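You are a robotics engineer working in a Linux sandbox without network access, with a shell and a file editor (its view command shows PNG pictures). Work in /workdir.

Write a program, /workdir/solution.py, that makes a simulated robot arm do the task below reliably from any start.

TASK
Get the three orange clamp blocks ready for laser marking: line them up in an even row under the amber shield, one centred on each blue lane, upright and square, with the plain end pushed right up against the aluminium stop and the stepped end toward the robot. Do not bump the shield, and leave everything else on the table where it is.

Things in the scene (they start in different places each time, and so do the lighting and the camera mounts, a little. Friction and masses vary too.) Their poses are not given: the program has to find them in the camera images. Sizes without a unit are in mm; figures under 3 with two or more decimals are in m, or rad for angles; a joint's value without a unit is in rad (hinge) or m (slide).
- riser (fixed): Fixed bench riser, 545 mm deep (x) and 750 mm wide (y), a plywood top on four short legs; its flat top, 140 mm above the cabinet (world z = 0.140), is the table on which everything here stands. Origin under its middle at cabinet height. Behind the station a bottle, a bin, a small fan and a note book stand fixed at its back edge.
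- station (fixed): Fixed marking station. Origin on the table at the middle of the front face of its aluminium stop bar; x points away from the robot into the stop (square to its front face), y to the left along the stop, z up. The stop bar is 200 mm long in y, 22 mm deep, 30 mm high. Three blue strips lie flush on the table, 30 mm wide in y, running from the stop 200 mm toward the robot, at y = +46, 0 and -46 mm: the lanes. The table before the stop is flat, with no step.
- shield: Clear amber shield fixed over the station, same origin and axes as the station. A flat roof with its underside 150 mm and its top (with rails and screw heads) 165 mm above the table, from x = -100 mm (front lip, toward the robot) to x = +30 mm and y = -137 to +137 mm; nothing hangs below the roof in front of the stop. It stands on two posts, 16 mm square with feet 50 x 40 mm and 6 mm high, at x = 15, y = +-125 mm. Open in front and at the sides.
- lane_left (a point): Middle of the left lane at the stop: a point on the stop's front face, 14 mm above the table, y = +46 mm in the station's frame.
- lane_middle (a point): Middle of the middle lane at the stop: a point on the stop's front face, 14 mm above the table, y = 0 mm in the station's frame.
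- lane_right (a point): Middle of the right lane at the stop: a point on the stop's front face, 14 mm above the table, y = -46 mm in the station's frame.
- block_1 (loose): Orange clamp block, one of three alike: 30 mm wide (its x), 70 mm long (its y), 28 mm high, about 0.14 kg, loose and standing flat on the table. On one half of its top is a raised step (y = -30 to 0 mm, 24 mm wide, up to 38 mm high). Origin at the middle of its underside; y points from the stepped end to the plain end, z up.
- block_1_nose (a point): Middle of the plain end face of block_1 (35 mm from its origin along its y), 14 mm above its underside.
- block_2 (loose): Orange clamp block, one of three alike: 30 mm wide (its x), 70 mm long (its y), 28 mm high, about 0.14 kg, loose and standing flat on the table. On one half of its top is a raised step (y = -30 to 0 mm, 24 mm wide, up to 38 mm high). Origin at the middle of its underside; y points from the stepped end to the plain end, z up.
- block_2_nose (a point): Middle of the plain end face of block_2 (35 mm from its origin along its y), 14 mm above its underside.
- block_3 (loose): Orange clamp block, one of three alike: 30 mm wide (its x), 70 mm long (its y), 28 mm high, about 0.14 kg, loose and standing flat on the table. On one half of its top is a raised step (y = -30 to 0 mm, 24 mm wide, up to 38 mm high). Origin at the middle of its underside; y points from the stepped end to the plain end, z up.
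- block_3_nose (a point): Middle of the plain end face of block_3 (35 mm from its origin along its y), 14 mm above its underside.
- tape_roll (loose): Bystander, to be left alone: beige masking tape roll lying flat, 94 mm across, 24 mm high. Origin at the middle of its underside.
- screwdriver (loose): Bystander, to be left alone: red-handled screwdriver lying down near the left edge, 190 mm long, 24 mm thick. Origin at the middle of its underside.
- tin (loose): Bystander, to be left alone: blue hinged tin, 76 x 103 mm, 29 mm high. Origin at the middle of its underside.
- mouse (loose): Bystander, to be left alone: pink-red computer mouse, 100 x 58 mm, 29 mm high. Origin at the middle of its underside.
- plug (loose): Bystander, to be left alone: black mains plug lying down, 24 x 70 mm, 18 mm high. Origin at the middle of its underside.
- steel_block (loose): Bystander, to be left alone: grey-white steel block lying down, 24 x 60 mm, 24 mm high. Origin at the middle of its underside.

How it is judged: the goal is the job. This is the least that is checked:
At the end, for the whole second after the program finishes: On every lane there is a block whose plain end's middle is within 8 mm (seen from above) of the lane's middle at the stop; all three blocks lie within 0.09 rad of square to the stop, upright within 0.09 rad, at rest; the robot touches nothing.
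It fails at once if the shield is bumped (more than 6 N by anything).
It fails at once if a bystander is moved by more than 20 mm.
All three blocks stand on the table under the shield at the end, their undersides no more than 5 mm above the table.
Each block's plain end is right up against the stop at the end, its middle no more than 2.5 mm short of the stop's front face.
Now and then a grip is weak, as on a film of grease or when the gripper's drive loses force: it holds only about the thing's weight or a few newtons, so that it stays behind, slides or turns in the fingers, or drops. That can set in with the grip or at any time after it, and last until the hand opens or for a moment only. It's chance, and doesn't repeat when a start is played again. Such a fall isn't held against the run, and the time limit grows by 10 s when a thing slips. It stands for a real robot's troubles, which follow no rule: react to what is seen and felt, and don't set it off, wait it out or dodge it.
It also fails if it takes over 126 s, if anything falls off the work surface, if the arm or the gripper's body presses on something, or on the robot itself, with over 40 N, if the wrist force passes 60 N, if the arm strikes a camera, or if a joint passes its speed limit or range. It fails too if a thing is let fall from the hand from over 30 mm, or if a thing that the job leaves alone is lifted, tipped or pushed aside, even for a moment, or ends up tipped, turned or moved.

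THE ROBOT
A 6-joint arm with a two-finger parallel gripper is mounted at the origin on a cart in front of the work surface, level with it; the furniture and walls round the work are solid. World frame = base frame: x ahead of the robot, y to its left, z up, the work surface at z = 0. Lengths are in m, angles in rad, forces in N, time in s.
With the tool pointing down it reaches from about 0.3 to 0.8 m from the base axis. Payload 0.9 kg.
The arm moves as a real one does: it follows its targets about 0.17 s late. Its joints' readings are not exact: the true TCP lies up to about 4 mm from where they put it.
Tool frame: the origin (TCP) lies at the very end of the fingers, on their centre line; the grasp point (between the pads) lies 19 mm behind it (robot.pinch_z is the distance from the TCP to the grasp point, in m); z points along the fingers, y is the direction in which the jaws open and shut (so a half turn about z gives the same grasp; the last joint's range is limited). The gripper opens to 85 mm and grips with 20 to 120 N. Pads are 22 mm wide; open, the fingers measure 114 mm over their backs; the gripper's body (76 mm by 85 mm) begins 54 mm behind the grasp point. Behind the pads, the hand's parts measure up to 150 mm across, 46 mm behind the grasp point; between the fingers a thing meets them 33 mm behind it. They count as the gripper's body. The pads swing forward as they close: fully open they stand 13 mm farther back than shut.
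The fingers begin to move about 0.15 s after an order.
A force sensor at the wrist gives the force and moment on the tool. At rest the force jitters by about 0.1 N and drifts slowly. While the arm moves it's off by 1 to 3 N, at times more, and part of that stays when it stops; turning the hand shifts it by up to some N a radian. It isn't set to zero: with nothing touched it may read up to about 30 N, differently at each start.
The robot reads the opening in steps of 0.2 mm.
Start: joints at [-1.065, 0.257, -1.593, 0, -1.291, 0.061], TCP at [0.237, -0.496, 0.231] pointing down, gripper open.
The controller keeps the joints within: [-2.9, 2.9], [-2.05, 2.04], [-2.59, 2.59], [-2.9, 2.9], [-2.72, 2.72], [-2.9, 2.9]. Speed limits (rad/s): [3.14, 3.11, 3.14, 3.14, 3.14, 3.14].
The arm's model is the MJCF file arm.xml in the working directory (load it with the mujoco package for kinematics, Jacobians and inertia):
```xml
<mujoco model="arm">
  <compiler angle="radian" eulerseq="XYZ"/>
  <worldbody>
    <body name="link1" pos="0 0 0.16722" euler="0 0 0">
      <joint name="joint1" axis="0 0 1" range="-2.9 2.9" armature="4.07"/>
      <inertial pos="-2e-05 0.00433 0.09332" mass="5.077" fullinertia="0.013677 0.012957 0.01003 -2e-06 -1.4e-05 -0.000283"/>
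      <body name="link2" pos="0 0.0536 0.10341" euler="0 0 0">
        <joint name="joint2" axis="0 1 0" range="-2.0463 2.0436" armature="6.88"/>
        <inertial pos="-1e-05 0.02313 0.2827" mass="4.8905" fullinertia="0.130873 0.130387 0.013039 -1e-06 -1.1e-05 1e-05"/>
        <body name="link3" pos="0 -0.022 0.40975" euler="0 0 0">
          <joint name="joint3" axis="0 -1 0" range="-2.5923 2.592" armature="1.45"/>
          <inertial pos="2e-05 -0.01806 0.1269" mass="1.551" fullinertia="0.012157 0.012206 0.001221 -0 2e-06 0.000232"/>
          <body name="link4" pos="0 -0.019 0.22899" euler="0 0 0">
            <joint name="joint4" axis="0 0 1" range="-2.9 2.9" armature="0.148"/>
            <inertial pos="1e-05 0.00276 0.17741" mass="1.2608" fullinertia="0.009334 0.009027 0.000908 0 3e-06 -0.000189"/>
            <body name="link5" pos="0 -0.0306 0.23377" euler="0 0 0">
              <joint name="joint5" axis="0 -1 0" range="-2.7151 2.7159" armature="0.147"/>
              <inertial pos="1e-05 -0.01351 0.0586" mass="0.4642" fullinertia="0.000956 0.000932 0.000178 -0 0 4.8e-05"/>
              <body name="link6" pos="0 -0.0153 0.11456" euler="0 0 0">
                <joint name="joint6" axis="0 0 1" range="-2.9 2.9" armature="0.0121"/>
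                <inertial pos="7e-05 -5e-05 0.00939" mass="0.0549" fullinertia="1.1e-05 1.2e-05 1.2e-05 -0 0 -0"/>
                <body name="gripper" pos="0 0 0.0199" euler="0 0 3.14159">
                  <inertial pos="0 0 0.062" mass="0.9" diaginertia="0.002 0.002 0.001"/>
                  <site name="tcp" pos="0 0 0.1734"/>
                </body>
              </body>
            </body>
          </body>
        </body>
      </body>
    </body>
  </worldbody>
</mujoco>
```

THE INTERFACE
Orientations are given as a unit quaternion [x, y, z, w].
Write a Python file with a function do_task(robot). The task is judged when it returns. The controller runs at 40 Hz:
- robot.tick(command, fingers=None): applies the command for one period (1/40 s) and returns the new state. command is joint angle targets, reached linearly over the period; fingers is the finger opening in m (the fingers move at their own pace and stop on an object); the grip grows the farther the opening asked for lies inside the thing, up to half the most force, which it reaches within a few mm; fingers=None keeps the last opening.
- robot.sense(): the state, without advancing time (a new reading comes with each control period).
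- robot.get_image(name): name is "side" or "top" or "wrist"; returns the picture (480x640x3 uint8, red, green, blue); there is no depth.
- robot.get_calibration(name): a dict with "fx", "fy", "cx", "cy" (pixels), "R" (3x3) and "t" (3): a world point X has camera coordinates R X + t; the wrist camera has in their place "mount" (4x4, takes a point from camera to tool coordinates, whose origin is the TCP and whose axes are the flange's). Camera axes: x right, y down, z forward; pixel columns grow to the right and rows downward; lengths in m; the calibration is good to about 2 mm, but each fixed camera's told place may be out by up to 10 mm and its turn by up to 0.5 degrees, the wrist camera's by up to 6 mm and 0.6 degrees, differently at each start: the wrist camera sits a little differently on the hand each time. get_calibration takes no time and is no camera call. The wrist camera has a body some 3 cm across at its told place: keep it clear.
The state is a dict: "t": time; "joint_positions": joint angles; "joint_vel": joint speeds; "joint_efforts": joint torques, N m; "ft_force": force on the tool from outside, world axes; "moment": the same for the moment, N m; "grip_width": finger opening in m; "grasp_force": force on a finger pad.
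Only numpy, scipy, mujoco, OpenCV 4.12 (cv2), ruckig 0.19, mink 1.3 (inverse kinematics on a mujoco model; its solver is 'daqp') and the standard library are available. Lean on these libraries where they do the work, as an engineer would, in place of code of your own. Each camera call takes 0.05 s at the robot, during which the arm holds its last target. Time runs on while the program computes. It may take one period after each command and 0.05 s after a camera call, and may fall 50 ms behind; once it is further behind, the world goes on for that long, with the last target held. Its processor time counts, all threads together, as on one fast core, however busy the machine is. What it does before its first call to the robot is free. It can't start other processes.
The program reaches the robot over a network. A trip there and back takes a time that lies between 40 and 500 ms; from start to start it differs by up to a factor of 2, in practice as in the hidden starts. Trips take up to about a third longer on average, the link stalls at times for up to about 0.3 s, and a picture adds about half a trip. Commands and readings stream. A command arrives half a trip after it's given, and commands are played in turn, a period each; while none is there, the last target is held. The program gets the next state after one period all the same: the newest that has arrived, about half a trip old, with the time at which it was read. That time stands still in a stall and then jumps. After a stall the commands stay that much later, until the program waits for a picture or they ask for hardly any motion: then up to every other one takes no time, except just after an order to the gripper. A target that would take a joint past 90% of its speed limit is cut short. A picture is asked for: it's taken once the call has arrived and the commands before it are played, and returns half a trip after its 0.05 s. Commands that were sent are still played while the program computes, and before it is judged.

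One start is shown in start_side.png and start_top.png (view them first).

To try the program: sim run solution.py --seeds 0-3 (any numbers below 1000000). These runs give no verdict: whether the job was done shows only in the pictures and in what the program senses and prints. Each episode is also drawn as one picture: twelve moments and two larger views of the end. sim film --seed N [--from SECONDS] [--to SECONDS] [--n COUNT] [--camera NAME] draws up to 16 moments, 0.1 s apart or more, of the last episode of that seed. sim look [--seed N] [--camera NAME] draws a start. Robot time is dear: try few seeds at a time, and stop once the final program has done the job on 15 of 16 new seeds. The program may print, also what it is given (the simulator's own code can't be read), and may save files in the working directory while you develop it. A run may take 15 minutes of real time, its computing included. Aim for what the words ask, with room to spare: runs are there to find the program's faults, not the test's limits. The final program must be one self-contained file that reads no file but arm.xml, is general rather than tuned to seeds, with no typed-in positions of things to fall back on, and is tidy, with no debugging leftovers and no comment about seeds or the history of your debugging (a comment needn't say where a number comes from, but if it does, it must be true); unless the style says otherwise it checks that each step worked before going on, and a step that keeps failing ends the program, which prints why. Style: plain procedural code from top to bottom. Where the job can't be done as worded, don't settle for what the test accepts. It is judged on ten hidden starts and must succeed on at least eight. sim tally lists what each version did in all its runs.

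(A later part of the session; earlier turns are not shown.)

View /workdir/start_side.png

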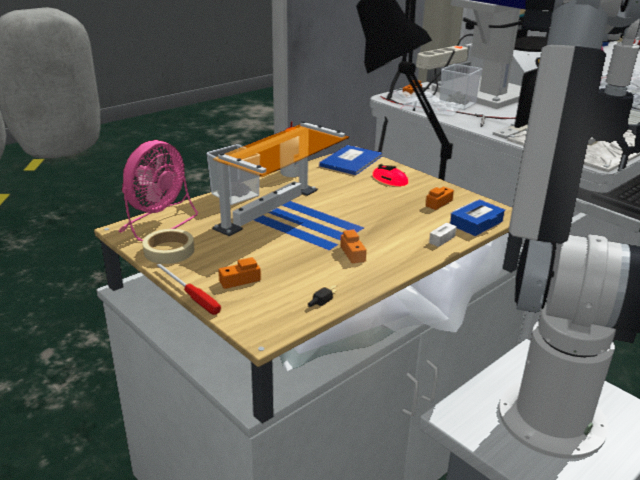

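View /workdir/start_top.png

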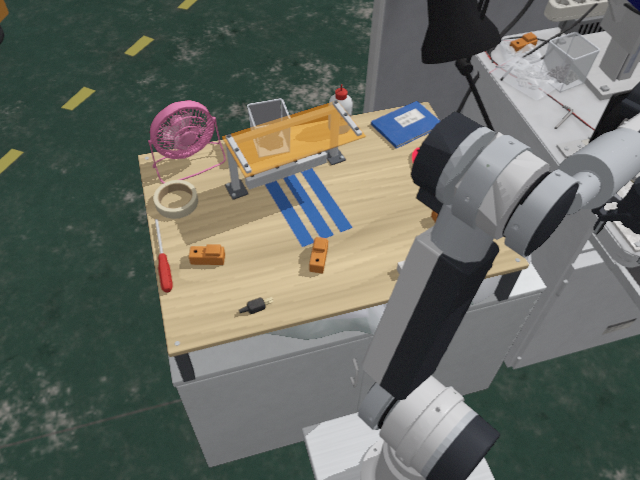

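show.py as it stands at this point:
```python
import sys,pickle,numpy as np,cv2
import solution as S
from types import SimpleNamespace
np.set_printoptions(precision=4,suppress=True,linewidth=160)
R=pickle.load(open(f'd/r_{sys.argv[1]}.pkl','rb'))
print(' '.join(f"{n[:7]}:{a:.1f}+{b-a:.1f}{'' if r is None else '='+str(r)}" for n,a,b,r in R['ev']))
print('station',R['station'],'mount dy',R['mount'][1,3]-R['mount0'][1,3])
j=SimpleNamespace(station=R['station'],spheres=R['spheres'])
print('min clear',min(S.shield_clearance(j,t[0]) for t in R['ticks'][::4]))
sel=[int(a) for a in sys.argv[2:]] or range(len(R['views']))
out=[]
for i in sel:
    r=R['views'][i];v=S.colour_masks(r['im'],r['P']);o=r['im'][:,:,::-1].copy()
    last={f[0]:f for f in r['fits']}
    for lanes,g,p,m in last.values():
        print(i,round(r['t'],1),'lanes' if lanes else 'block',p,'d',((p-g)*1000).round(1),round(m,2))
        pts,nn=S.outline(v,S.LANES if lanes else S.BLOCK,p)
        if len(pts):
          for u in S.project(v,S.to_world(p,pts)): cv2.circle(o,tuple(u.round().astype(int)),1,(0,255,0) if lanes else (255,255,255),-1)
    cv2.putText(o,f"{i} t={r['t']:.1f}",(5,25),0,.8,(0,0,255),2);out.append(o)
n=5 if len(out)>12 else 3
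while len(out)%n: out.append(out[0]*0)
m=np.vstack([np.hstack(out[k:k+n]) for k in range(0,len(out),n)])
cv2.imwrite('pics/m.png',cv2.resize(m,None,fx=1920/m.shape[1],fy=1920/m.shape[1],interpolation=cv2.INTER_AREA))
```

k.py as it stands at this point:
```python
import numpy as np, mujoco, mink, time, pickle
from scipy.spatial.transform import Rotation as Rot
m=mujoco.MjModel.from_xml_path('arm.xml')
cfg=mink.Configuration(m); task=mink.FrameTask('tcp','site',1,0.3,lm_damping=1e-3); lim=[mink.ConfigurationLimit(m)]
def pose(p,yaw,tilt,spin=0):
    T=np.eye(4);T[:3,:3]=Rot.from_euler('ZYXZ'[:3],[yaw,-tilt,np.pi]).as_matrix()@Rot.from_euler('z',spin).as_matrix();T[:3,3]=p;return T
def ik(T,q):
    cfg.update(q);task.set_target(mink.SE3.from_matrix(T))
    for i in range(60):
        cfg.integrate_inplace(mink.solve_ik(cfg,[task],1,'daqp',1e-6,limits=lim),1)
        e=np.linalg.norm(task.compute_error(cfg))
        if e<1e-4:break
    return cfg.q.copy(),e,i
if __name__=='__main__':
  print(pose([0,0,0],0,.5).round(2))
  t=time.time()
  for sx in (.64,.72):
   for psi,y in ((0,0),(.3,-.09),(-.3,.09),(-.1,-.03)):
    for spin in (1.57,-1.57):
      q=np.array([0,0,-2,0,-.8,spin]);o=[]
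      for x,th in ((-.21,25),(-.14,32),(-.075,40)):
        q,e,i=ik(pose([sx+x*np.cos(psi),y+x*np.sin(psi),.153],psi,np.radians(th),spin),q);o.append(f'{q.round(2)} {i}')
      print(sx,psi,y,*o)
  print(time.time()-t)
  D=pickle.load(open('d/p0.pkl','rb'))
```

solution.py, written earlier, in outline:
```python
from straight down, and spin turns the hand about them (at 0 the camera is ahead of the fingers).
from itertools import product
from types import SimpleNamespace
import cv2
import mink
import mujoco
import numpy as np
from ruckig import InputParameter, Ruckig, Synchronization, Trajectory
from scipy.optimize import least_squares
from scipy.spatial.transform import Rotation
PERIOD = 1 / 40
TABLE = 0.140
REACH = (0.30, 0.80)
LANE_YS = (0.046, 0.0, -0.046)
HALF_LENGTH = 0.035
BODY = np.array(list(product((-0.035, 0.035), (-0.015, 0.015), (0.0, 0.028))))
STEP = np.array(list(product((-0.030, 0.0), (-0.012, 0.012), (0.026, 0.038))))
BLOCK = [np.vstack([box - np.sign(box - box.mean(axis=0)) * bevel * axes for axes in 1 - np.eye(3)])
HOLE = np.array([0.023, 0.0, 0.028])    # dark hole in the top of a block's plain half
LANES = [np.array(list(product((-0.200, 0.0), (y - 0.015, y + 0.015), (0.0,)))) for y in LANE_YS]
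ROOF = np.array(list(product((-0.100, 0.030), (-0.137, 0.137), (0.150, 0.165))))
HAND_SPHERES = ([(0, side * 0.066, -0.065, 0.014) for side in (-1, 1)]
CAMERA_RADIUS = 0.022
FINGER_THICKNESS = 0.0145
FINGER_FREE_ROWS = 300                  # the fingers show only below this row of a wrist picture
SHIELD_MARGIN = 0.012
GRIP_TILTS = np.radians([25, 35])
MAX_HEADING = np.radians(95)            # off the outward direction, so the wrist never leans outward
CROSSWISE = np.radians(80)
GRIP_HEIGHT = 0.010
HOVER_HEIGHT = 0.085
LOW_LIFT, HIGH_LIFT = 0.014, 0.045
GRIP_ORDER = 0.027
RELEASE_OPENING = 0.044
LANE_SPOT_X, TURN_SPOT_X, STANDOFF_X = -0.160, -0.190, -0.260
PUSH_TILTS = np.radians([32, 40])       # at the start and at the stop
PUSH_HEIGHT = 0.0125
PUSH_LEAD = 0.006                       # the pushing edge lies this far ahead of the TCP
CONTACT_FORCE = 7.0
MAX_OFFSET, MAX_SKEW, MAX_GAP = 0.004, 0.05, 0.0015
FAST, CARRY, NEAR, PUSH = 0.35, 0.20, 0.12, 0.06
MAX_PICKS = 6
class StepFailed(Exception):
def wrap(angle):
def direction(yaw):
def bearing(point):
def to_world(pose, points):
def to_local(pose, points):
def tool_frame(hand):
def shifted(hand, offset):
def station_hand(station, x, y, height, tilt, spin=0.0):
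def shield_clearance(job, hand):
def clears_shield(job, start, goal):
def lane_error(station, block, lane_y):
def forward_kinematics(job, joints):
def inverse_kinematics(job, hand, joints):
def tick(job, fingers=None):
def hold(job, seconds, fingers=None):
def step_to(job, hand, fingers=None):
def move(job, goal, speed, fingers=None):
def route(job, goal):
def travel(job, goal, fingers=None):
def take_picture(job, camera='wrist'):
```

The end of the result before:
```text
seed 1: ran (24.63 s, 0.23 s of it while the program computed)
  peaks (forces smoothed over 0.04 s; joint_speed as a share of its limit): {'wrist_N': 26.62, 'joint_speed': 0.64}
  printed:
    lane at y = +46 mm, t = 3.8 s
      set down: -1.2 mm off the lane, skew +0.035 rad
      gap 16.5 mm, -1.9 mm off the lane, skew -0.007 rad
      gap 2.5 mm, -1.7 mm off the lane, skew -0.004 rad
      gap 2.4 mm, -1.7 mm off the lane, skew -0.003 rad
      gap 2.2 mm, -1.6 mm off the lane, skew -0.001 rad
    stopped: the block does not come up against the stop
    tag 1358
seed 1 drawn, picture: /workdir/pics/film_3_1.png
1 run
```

```bash
cd /workdir; python show.py 1358; cat > tr.py <<'E'
import sys,pickle,numpy as np
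import solution as S
from k import *
np.set_printoptions(precision=1,suppress=True,linewidth=160)
R=pickle.load(open(f'd/r_{sys.argv[1]}.pkl','rb'));a,b,k=float(sys.argv[2]),float(sys.argv[3]),int(sys.argv[4])
f0=None
for h,q,f,s,hd in [t for t in R['ticks'] if a<=t[3]['t']<=b][::k]:
    cfg.update(s['joint_positions']);p=cfg.get_transform_frame_to_world('tcp','site').translation()
    if f0 is None:f0=s['ft_force']
    print(f"{s['t']:.2f}",S.to_local(R['station'],h[:3])*1e3,S.to_local(R['station'],p)*1e3,f,f"w {s['grip_width']*1e3:.1f} g {s['grasp_force']:.1f}",s['ft_force']-f0,hd)
E
python tr.py 1358 6 21 5
```

View /workdir/pics/m.png

```text
survey:0.0+0.3 locate_:0.3+3.5 inspect:3.8+1.7 grip_bl:5.5+2.1=True lift_he:7.6+0.0=0.014 carry_b:7.6+2.9 press_t:16.3+0.9=True press_t:18.2+0.7=True press_t:20.0+0.7=True press_t:21.8+0.7=True
station [0.6854 0.051  0.14   0.1893 0.    ] mount dy 0.00350510452915187
min clear 0.016559893976845805
0 0.3 lanes [0.6824 0.0447 0.14   0.1804 0.    ] d [  0.4  -1.2   0.  -19.6   0. ] 0.97
0 0.3 block [0.4465 0.2405 0.14   8.8414 0.    ] d [  4.   -3.    0.  -59.8   0. ] 0.92
1 3.8 lanes [0.6854 0.051  0.1404 0.1893 0.    ] d [  1.4  -0.9   0.4 -10.7   0. ] 1.0
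2 5.5 block [ 0.4542 -0.0286  0.1397  5.9999  0.    ] d [ 0.   0.  -0.3  0.2  0. ] 1.0
3 9.6 lanes [0.6863 0.0528 0.1421 0.1929 0.    ] d [0.9 1.8 2.1 3.7 0. ] 0.84
3 9.6 block [0.5176 0.0693 0.1537 6.4717 0.0605] d [-2.   3.2 -0.3 -0.7 60.5] 0.66
4 13.1 lanes [0.6874 0.0497 0.1442 0.1868 0.    ] d [ 2.1 -1.3  4.2 -2.5  0. ] 0.78
4 13.1 block [0.5226 0.0629 0.1442 0.2221 0.    ] d [ 2.3 -2.   0.  35.4  0. ] 1.0
5 16.3 lanes [0.6902 0.0505 0.1434 0.1917 0.    ] d [ 4.9 -0.5  3.4  2.5  0. ] 0.79
5 16.3 block [0.6313 0.0842 0.1434 0.1847 0.    ] d [-4.1 -2.5  0.  -7.1  0. ] 0.85
6 18.2 lanes [0.6897 0.0503 0.1438 0.192  0.    ] d [ 4.3 -0.7  3.8  2.8  0. ] 0.79
6 18.2 block [0.6445 0.0868 0.1438 0.1882 0.    ] d [-2.1 -2.   0.  -3.9  0. ] 0.85
7 20.0 lanes [0.6897 0.0503 0.1437 0.1919 0.    ] d [ 4.3 -0.7  3.7  2.6  0. ] 0.79
7 20.0 block [0.6445 0.0868 0.1437 0.1891 0.    ] d [-2.  -2.   0.  -2.8  0. ] 0.85
8 21.8 lanes [0.6895 0.0503 0.1437 0.192  0.    ] d [ 4.1 -0.7  3.7  2.8  0. ] 0.79
8 21.8 block [0.6444 0.0868 0.1437 0.1906 0.    ] d [-1.9 -2.   0.  -1.4  0. ] 0.85
6.00 [-255.9  -27.6   50.7] [-283.4  -18.3   84.9] 0.06 w 59.9 g 0.0 [0. 0. 0.] False
6.12 [-255.4  -27.8   50. ] [-280.2  -17.9   82.4] None w 59.9 g 0.0 [0.1 0.7 0. ] False
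6.22 [-253.9  -28.6   45.7] [-274.5  -19.4   75.3] None w 59.9 g 0.0 [0.1 0.8 0.7] False
6.37 [-249.4  -30.9   32. ] [-264.4  -23.6   57.4] None w 59.9 g 0.0 [ 0.6  0.1 -1.5] False
6.48 [-244.5  -33.4   17.4] [-260.3  -25.9   49.3] None w 59.9 g 0.0 [ 1.  -0.1 -1.5] False
6.61 [-242.1  -34.6   10.3] [-256.4  -27.2   48.1] None w 59.9 g 0.0 [ 0.6  0.3 -0.4] False
6.73 [-242.   -34.7   10. ] [-251.6  -28.8   43.7] None w 59.9 g 0.0 [ 0.2 -0.4  0.1] False
6.88 [-242.   -34.7   10. ] [-246.3  -31.4   31.2] 0.027 w 59.9 g 0.0 [ 0.9  0.3 -0.6] False
7.00 [-242.   -34.7   10. ] [-244.2  -33.4   18.5] 0.027 w 59.9 g 0.0 [ 0.8 -0.  -0.8] False
7.12 [-242.   -34.7   10. ] [-243.   -34.4   11.9] 0.027 w 59.9 g 0.0 [ 0.2  0.4 -0.6] False
7.23 [-242.   -34.7   10. ] [-242.2  -34.6   10.7] 0.027 w 59.9 g 0.0 [ 0.4 -0.1 -0.6] False
7.34 [-242.   -34.7   10. ] [-241.8  -34.6   10.7] 0.027 w 45.6 g 0.0 [ 0.3  0.1 -0.5] False
7.50 [-242.   -34.7   10. ] [-241.4  -34.8   10.9] 0.027 w 28.9 g 61.7 [-2.6  1.1  7.9] False
7.62 [-242.   -34.7   10. ] [-241.4  -34.8   10.8] None w 28.9 g 61.7 [-2.3  1.   7.6] True
7.70 [-242.   -34.7   14.1] [-241.4  -34.8   10.9] None w 28.9 g 61.7 [-2.4  0.9  7.7] True
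7.87 [-242.   -34.7   22.3] [-241.4  -34.8   10.9] None w 28.9 g 61.7 [-2.4  0.9  7.7] True
8.00 [-242.   -34.7   24. ] [-241.4  -34.8   10.8] None w 28.9 g 61.7 [-2.4  1.   7.8] True
8.11 [-239.8  -32.5   24. ] [-241.4  -34.8   10.9] None w 28.9 g 61.7 [-2.4  0.9  7.6] True
8.23 [-227.9  -20.7   24. ] [-243.8  -35.    11.2] None w 28.9 g 60.5 [ 0.2  0.6 -3.2] True
8.34 [-207.3   -0.6   24. ] [-244.2  -34.9   16.3] None w 28.9 g 60.4 [ 0.6 -0.3 -2.4] True
8.49 [-185.7   20.7   24. ] [-242.1  -34.7   22.1] None w 28.9 g 60.4 [ 0.5  0.1 -2.3] True
8.61 [-167.9   38.2   24. ] [-237.9  -31.2   24.8] None w 28.9 g 60.4 [ 0.1  0.3 -2.4] True
8.74 [-160.5   45.6   24. ] [-224.   -17.7   25.9] None w 28.9 g 60.4 [ 0.4 -0.6 -2.7] True
8.88 [-160.   46.   24.] [-203.4    2.4   25.8] None w 28.9 g 60.3 [ 0.3 -0.2 -2.3] True
8.99 [-160.   46.   24.] [-184.8   20.6   25.6] None w 28.9 g 60.3 [ 0.7  0.4 -2.5] True
9.12 [-160.   46.   24.] [-170.1   35.    25.2] None w 28.9 g 60.3 [ 0.6  0.8 -2. ] True
9.73 [-160.    45.6   22.7] [-160.2   45.8   24.2] None w 28.9 g 60.3 [ 0.6  0.6 -2. ] True
9.86 [-160.    43.9   16.8] [-160.1   45.9   24. ] None w 28.9 g 60.3 [ 0.4  0.6 -2. ] True
9.97 [-160.    43.5   15.5] [-160.1   46.    24. ] None w 28.9 g 60.3 [ 0.3  0.6 -2.1] True
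10.09 [-160.    43.5   15.5] [-159.9   46.1   23.9] 0.044 w 28.9 g 60.3 [ 0.5  0.5 -2.1] False
10.23 [-160.    43.5   15.5] [-158.4   46.6   22.5] 0.044 w 28.9 g 60.3 [ 0.5  0.5 -1.8] False
10.36 [-160.    43.5   15.5] [-157.8   45.8   19.3] 0.044 w 28.9 g 60.3 [ 0.9  0.5 -2.1] False
10.47 [-160.    43.5   15.5] [-159.    44.7   16.8] None w 28.9 g 60.3 [ 0.8  0.6 -2.3] False
10.54 [-164.4   43.5   15.3] [-159.1   44.3   16.5] None w 32.3 g 0.0 [ 0.5  0.7 -0.3] False
10.72 [-180.9   43.5   14.5] [-159.3   43.7   16.2] None w 44.1 g 0.0 [ 0.7  0.6 -0.6] False
10.87 [-204.2   43.5   13.5] [-159.7   43.6   15.9] None w 44.1 g 0.0 [ 0.7  0.7 -0.4] False
10.97 [-220.3   43.5   12.7] [-160.8   43.6   14.8] None w 44.1 g 0.0 [1.3 0.7 0.4] False
11.10 [-224.4   43.5   12.5] [-168.4   43.5   12. ] None w 44.1 g 0.0 [ 1.   0.7 -0.7] False
11.21 [-224.4   43.5   12.5] [-182.1   43.4   12.2] 0.0 w 44.1 g 0.0 [ 0.8  0.4 -0.2] False
11.31 [-224.4   43.5   12.5] [-197.6   43.5   12.6] 0.0 w 44.1 g 0.0 [ 0.2  1.3 -0.2] False
11.45 [-224.4   43.5   12.5] [-214.7   43.5   13.2] 0.0 w 44.1 g 0.0 [ 0.2  0.1 -0.6] False
11.56 [-224.4   43.5   12.5] [-220.8   43.6   13.1] 0.0 w 44.1 g 0.0 [ 0.3  0.5 -0.4] False
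11.69 [-224.4   43.5   12.5] [-223.4   43.5   12.4] 0.0 w 29.5 g 0.0 [ 0.4  0.4 -1. ] False
11.86 [-224.4   43.5   12.5] [-225.1   43.5   11.4] 0.0 w 4.4 g 0.0 [ 0.4  0.3 -0. ] False
11.98 [-224.4   43.5   12.5] [-225.2   43.5   11.3] 0.0 w 0.0 g 0.0 [ 1.  -0.9 -0.5] False
12.09 [-224.4   43.5   12.5] [-225.2   43.5   11.3] 0.0 w 0.0 g 0.0 [ 1.3 -0.2 -1.2] False
12.22 [-224.4   43.5   12.5] [-225.3   43.5   11.4] 0.0 w 0.0 g 0.0 [ 0.8 -0.4  0.2] False
12.35 [-224.4   43.5   12.5] [-225.3   43.5   11.3] None w 0.0 g 0.0 [ 0.7 -1.3 -1.2] False
12.47 [-224.4   43.5   12.5] [-225.3   43.5   11.3] None w 0.0 g 0.0 [-0.3 -1.1 -0.8] False
13.07 [-224.4   43.5   12.5] [-224.6   43.5   12.3] None w 0.0 g 0.0 [-0.3 -1.2 -0.9] False
13.21 [-220.5   43.5   12.5] [-224.5   43.5   12.4] None w 0.0 g 0.0 [-0.3 -1.4 -0.8] False
13.32 [-212.9   43.6   12.5] [-224.5   43.5   12.4] None w 0.0 g 0.0 [-0.2 -1.3 -1. ] False
13.47 [-205.2   43.6   12.5] [-224.3   43.5   12.5] None w 0.0 g 0.0 [-0.2 -1.4 -0.8] False
13.58 [-197.6   43.7   12.5] [-223.1   43.5   12.8] None w 0.0 g 0.0 [-1.  -1.6 -1. ] False
13.68 [-189.9   43.7   12.5] [-219.2   43.4   12.5] None w 0.0 g 0.0 [-0.2 -1.6 -1.2] False
13.77 [-182.3   43.8   12.5] [-214.2   43.3   12.5] None w 0.0 g 0.0 [ 0.1 -1.3 -1.4] False
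13.89 [-174.6   43.8   12.5] [-206.5   43.2   12.3] None w 0.0 g 0.0 [-0.5 -1.7 -1.4] False
14.07 [-167.    43.9   12.5] [-195.4   42.9   12.1] None w -0.0 g 0.3 [-1.1 -1.3 -0.5] False
14.20 [-159.3   43.9   12.5] [-188.    42.8   12.2] None w -0.0 g 0.3 [-0.6 -1.5 -0.7] False
14.33 [-151.7   43.9   12.5] [-179.8   43.2   12.3] None w -0.0 g 0.2 [-1.2 -1.7 -1.2] False
14.46 [-144.1   44.    12.5] [-172.    43.6   12.3] None w -0.0 g 0.2 [-1.2 -0.9 -2. ] False
14.59 [-136.4   44.    12.5] [-163.8   43.8   12.5] None w -0.0 g 0.2 [-0.8 -1.1 -1.7] False
14.68 [-128.8   44.1   12.5] [-158.1   43.9   12.5] None w -0.0 g 0.2 [-0.8 -1.4 -1.5] False
14.82 [-121.1   44.1   12.5] [-149.9   44.    12.5] None w -0.0 g 0.2 [-0.9 -1.6 -1.5] False
14.94 [-113.5   44.2   12.5] [-142.3   44.    12.5] None w -0.0 g 0.2 [-1.4 -1.6 -1.7] False
15.03 [-105.8   44.2   12.5] [-136.7   44.    12.5] None w -0.0 g 0.2 [-0.8 -2.1 -1.5] False
15.21 [-98.2  44.3  12.5] [-126.    44.1   12.5] None w -0.0 g 0.2 [-1.1 -1.8 -2.1] False
15.32 [-90.5  44.3  12.5] [-119.4   44.1   12.5] None w -0.0 g 0.2 [-0.9 -1.2 -2.1] False
15.47 [-86.2  44.3  12.5] [-111.5   44.2   12.5] None w -0.0 g 0.3 [-1.2 -1.9 -1.2] False
15.53 [-86.1  44.3  12.5] [-108.1   44.2   12.6] None w -0.0 g 0.2 [-1.2 -1.3 -1.7] False
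15.70 [-86.1  44.3  12.5] [-98.4  44.2  12.6] None w -0.0 g 0.2 [-1.4 -1.9 -1.8] False
16.31 [-86.1  44.3  12.5] [-86.2  44.4  12.6] None w -0.0 g 0.3 [-1.4 -1.6 -1.2] False
16.39 [-82.2  44.3  12.5] [-86.2  44.3  12.5] None w -0.0 g 0.3 [-1.5 -1.6 -1.2] False
16.56 [-74.7  44.3  12.5] [-86.1  44.3  12.5] None w -0.0 g 0.3 [-1.4 -1.7 -1.4] False
16.69 [-71.6  44.3  12.5] [-86.   44.3  12.6] None w -0.0 g 0.3 [-1.5 -1.8 -1.2] False
16.77 [-71.6  44.3  12.5] [-84.7  44.4  12.7] None w -0.0 g 0.2 [-1.4 -1.8 -1.6] False
16.93 [-71.6  44.3  12.5] [-79.2  44.3  13. ] None w -0.0 g 0.2 [-0.9 -1.6 -1.4] False
17.02 [-71.6  44.3  12.5] [-74.5  44.3  13. ] None w -0.0 g 0.2 [-0.9 -1.6 -1. ] False
17.18 [-71.5  44.3  12.5] [-72.1  44.3  12.7] None w -0.0 g 5.5 [-11.2  -3.3   7.9] False
17.28 [-74.5  44.3  12.5] [-72.1  44.3  12.7] None w -0.0 g 5.4 [-11.1  -3.4   6.5] False
17.43 [-76.5  44.3  12.5] [-72.   44.3  12.7] None w -0.0 g 6.5 [-13.4  -3.9   8.3] False
17.52 [-76.5  44.3  12.5] [-72.   44.3  12.8] None w -0.0 g 6.6 [-13.5  -4.    8.5] False
17.68 [-76.5  44.3  12.5] [-72.   44.3  12.7] None w -0.0 g 6.6 [-13.5  -3.9   8.5] False
18.27 [-75.9  44.3  12.5] [-76.3  44.3  12.5] None w -0.0 g 0.0 [-0.3 -1.5 -0.9] False
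18.37 [-71.6  44.3  12.5] [-76.4  44.3  12.5] None w -0.0 g 0.0 [-0.4 -1.5 -0.8] False
18.52 [-71.   44.3  12.5] [-76.4  44.3  12.5] None w -0.0 g 0.0 [-0.5 -1.5 -0.8] False
18.62 [-71.   44.3  12.5] [-76.4  44.3  12.5] None w -0.0 g 0.0 [-0.5 -1.6 -1. ] False
18.77 [-71.   44.3  12.5] [-75.7  44.3  12.9] None w -0.0 g 0.0 [-1.  -1.3 -1.1] False
18.90 [-71.   44.3  12.5] [-72.6  44.3  13.5] None w -0.0 g 0.2 [-0.7 -1.9 -0.4] False
19.02 [-71.5  44.3  12.5] [-71.9  44.3  13.3] None w -0.0 g 8.3 [-16.8  -5.1  12.4] False
19.11 [-75.5  44.3  12.5] [-71.9  44.3  13.3] None w -0.0 g 8.3 [-16.8  -5.2  11.9] False
19.27 [-75.9  44.3  12.5] [-71.9  44.3  13.3] None w -0.0 g 8.3 [-16.6  -5.2  11.5] False
19.40 [-75.9  44.3  12.5] [-71.9  44.3  13.3] None w -0.0 g 8.2 [-16.5  -5.1  11.5] False
19.46 [-75.9  44.3  12.5] [-71.9  44.3  13.3] None w -0.0 g 8.2 [-16.5  -5.1  11.5] False
20.12 [-73.8  44.3  12.5] [-75.8  44.3  12.5] None w -0.0 g 0.0 [-0.7 -1.6 -1.2] False
20.23 [-70.6  44.3  12.5] [-75.9  44.3  12.5] None w -0.0 g 0.0 [-0.6 -1.6 -1.3] False
20.39 [-70.5  44.3  12.5] [-75.9  44.3  12.5] None w -0.0 g 0.0 [-0.5 -1.7 -1.1] False
20.51 [-70.5  44.3  12.5] [-75.9  44.3  12.5] None w -0.0 g 0.0 [-0.5 -1.6 -1.3] False
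20.64 [-70.5  44.3  12.5] [-74.1  44.3  13.3] None w -0.0 g 0.0 [-0.9 -1.7 -0.9] False
20.77 [-70.6  44.3  12.5] [-71.9  44.3  13.3] None w -0.0 g 9.3 [-18.9  -5.4  14.3] False
20.86 [-73.6  44.3  12.5] [-71.8  44.3  13.3] None w -0.0 g 10.2 [-20.8  -5.9  14.9] False
```

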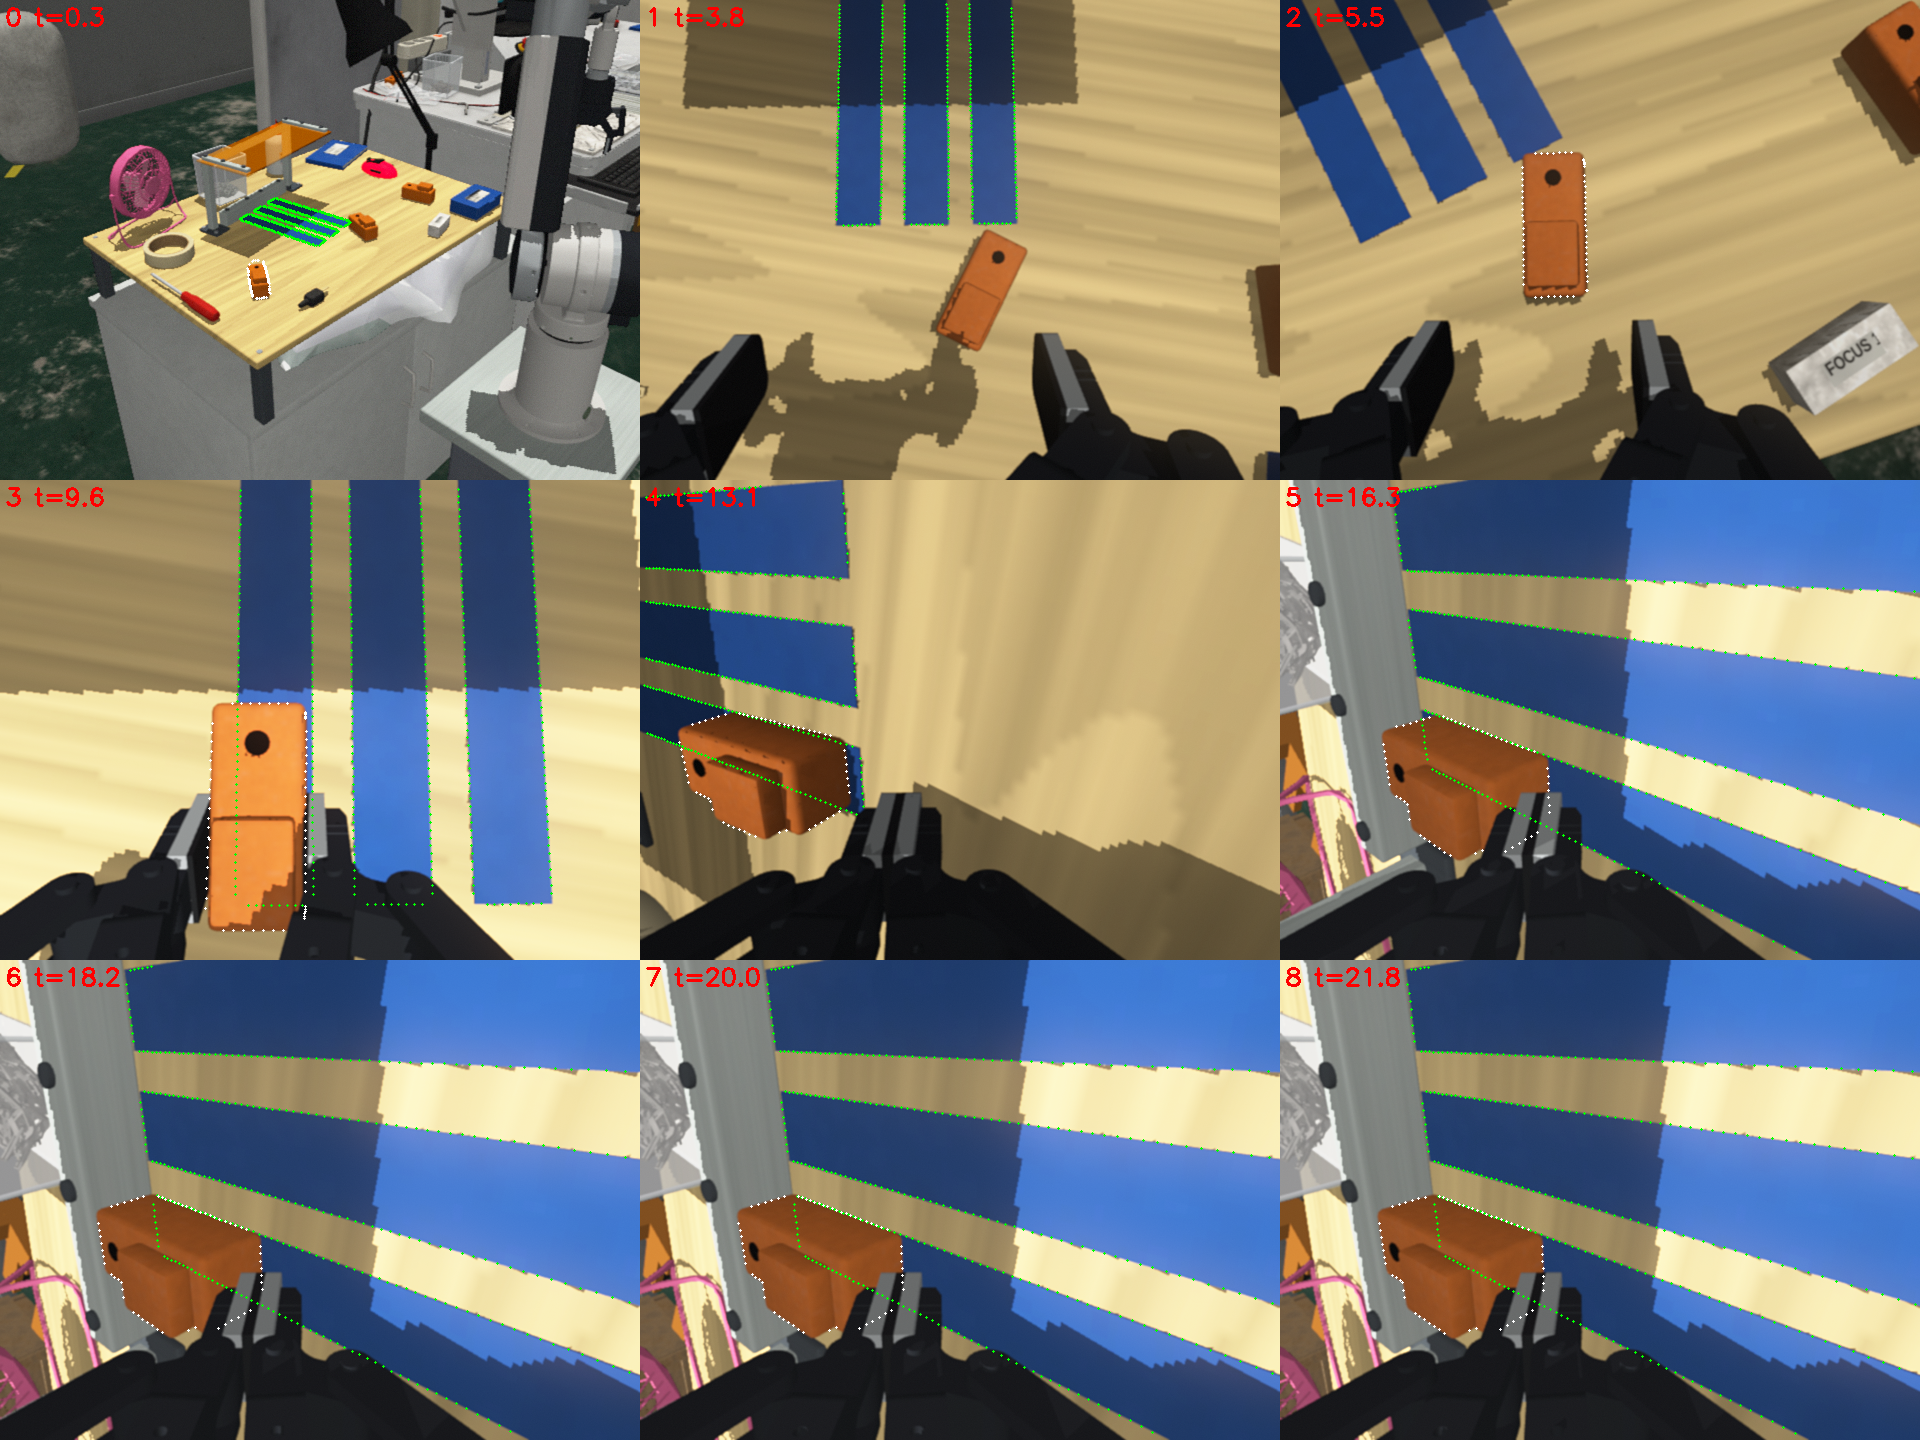

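```bash
cd /workdir; cat > t3.py <<'E'
import sys,pickle,numpy as np,cv2
import solution as S
R=pickle.load(open('d/r_1358.pkl','rb'))
out=[]
for i,(u0,v0) in ((8,(70,200)),(4,(20,200)),(3,(160,200))):
    r=R['views'][i];v=S.colour_masks(r['im'],r['P']);k=5
    w,h=(210,200) if i!=3 else (200,280)
    o=cv2.resize(r['im'][v0:v0+h,u0:u0+w,::-1],None,fx=k,fy=k,interpolation=cv2.INTER_CUBIC);o=(255*(o/255.)**.7).astype('uint8')
    for lanes,g,p,m in r['fits']:
        pts,nn=S.outline(v,S.LANES if lanes else S.BLOCK,p)
        for u in S.project(v,S.to_world(p,pts)): cv2.circle(o,tuple(((u-[u0,v0]+.5)*k-.5).round().astype(int)),2,(0,255,0) if lanes else (255,255,255),-1)
    out.append(o)
cv2.imwrite('pics/m.png',np.hstack(out[:2]));cv2.imwrite('pics/m2.png',out[2])
E
python t3.py
```

View /workdir/pics/m.png

View /workdir/pics/m2.png

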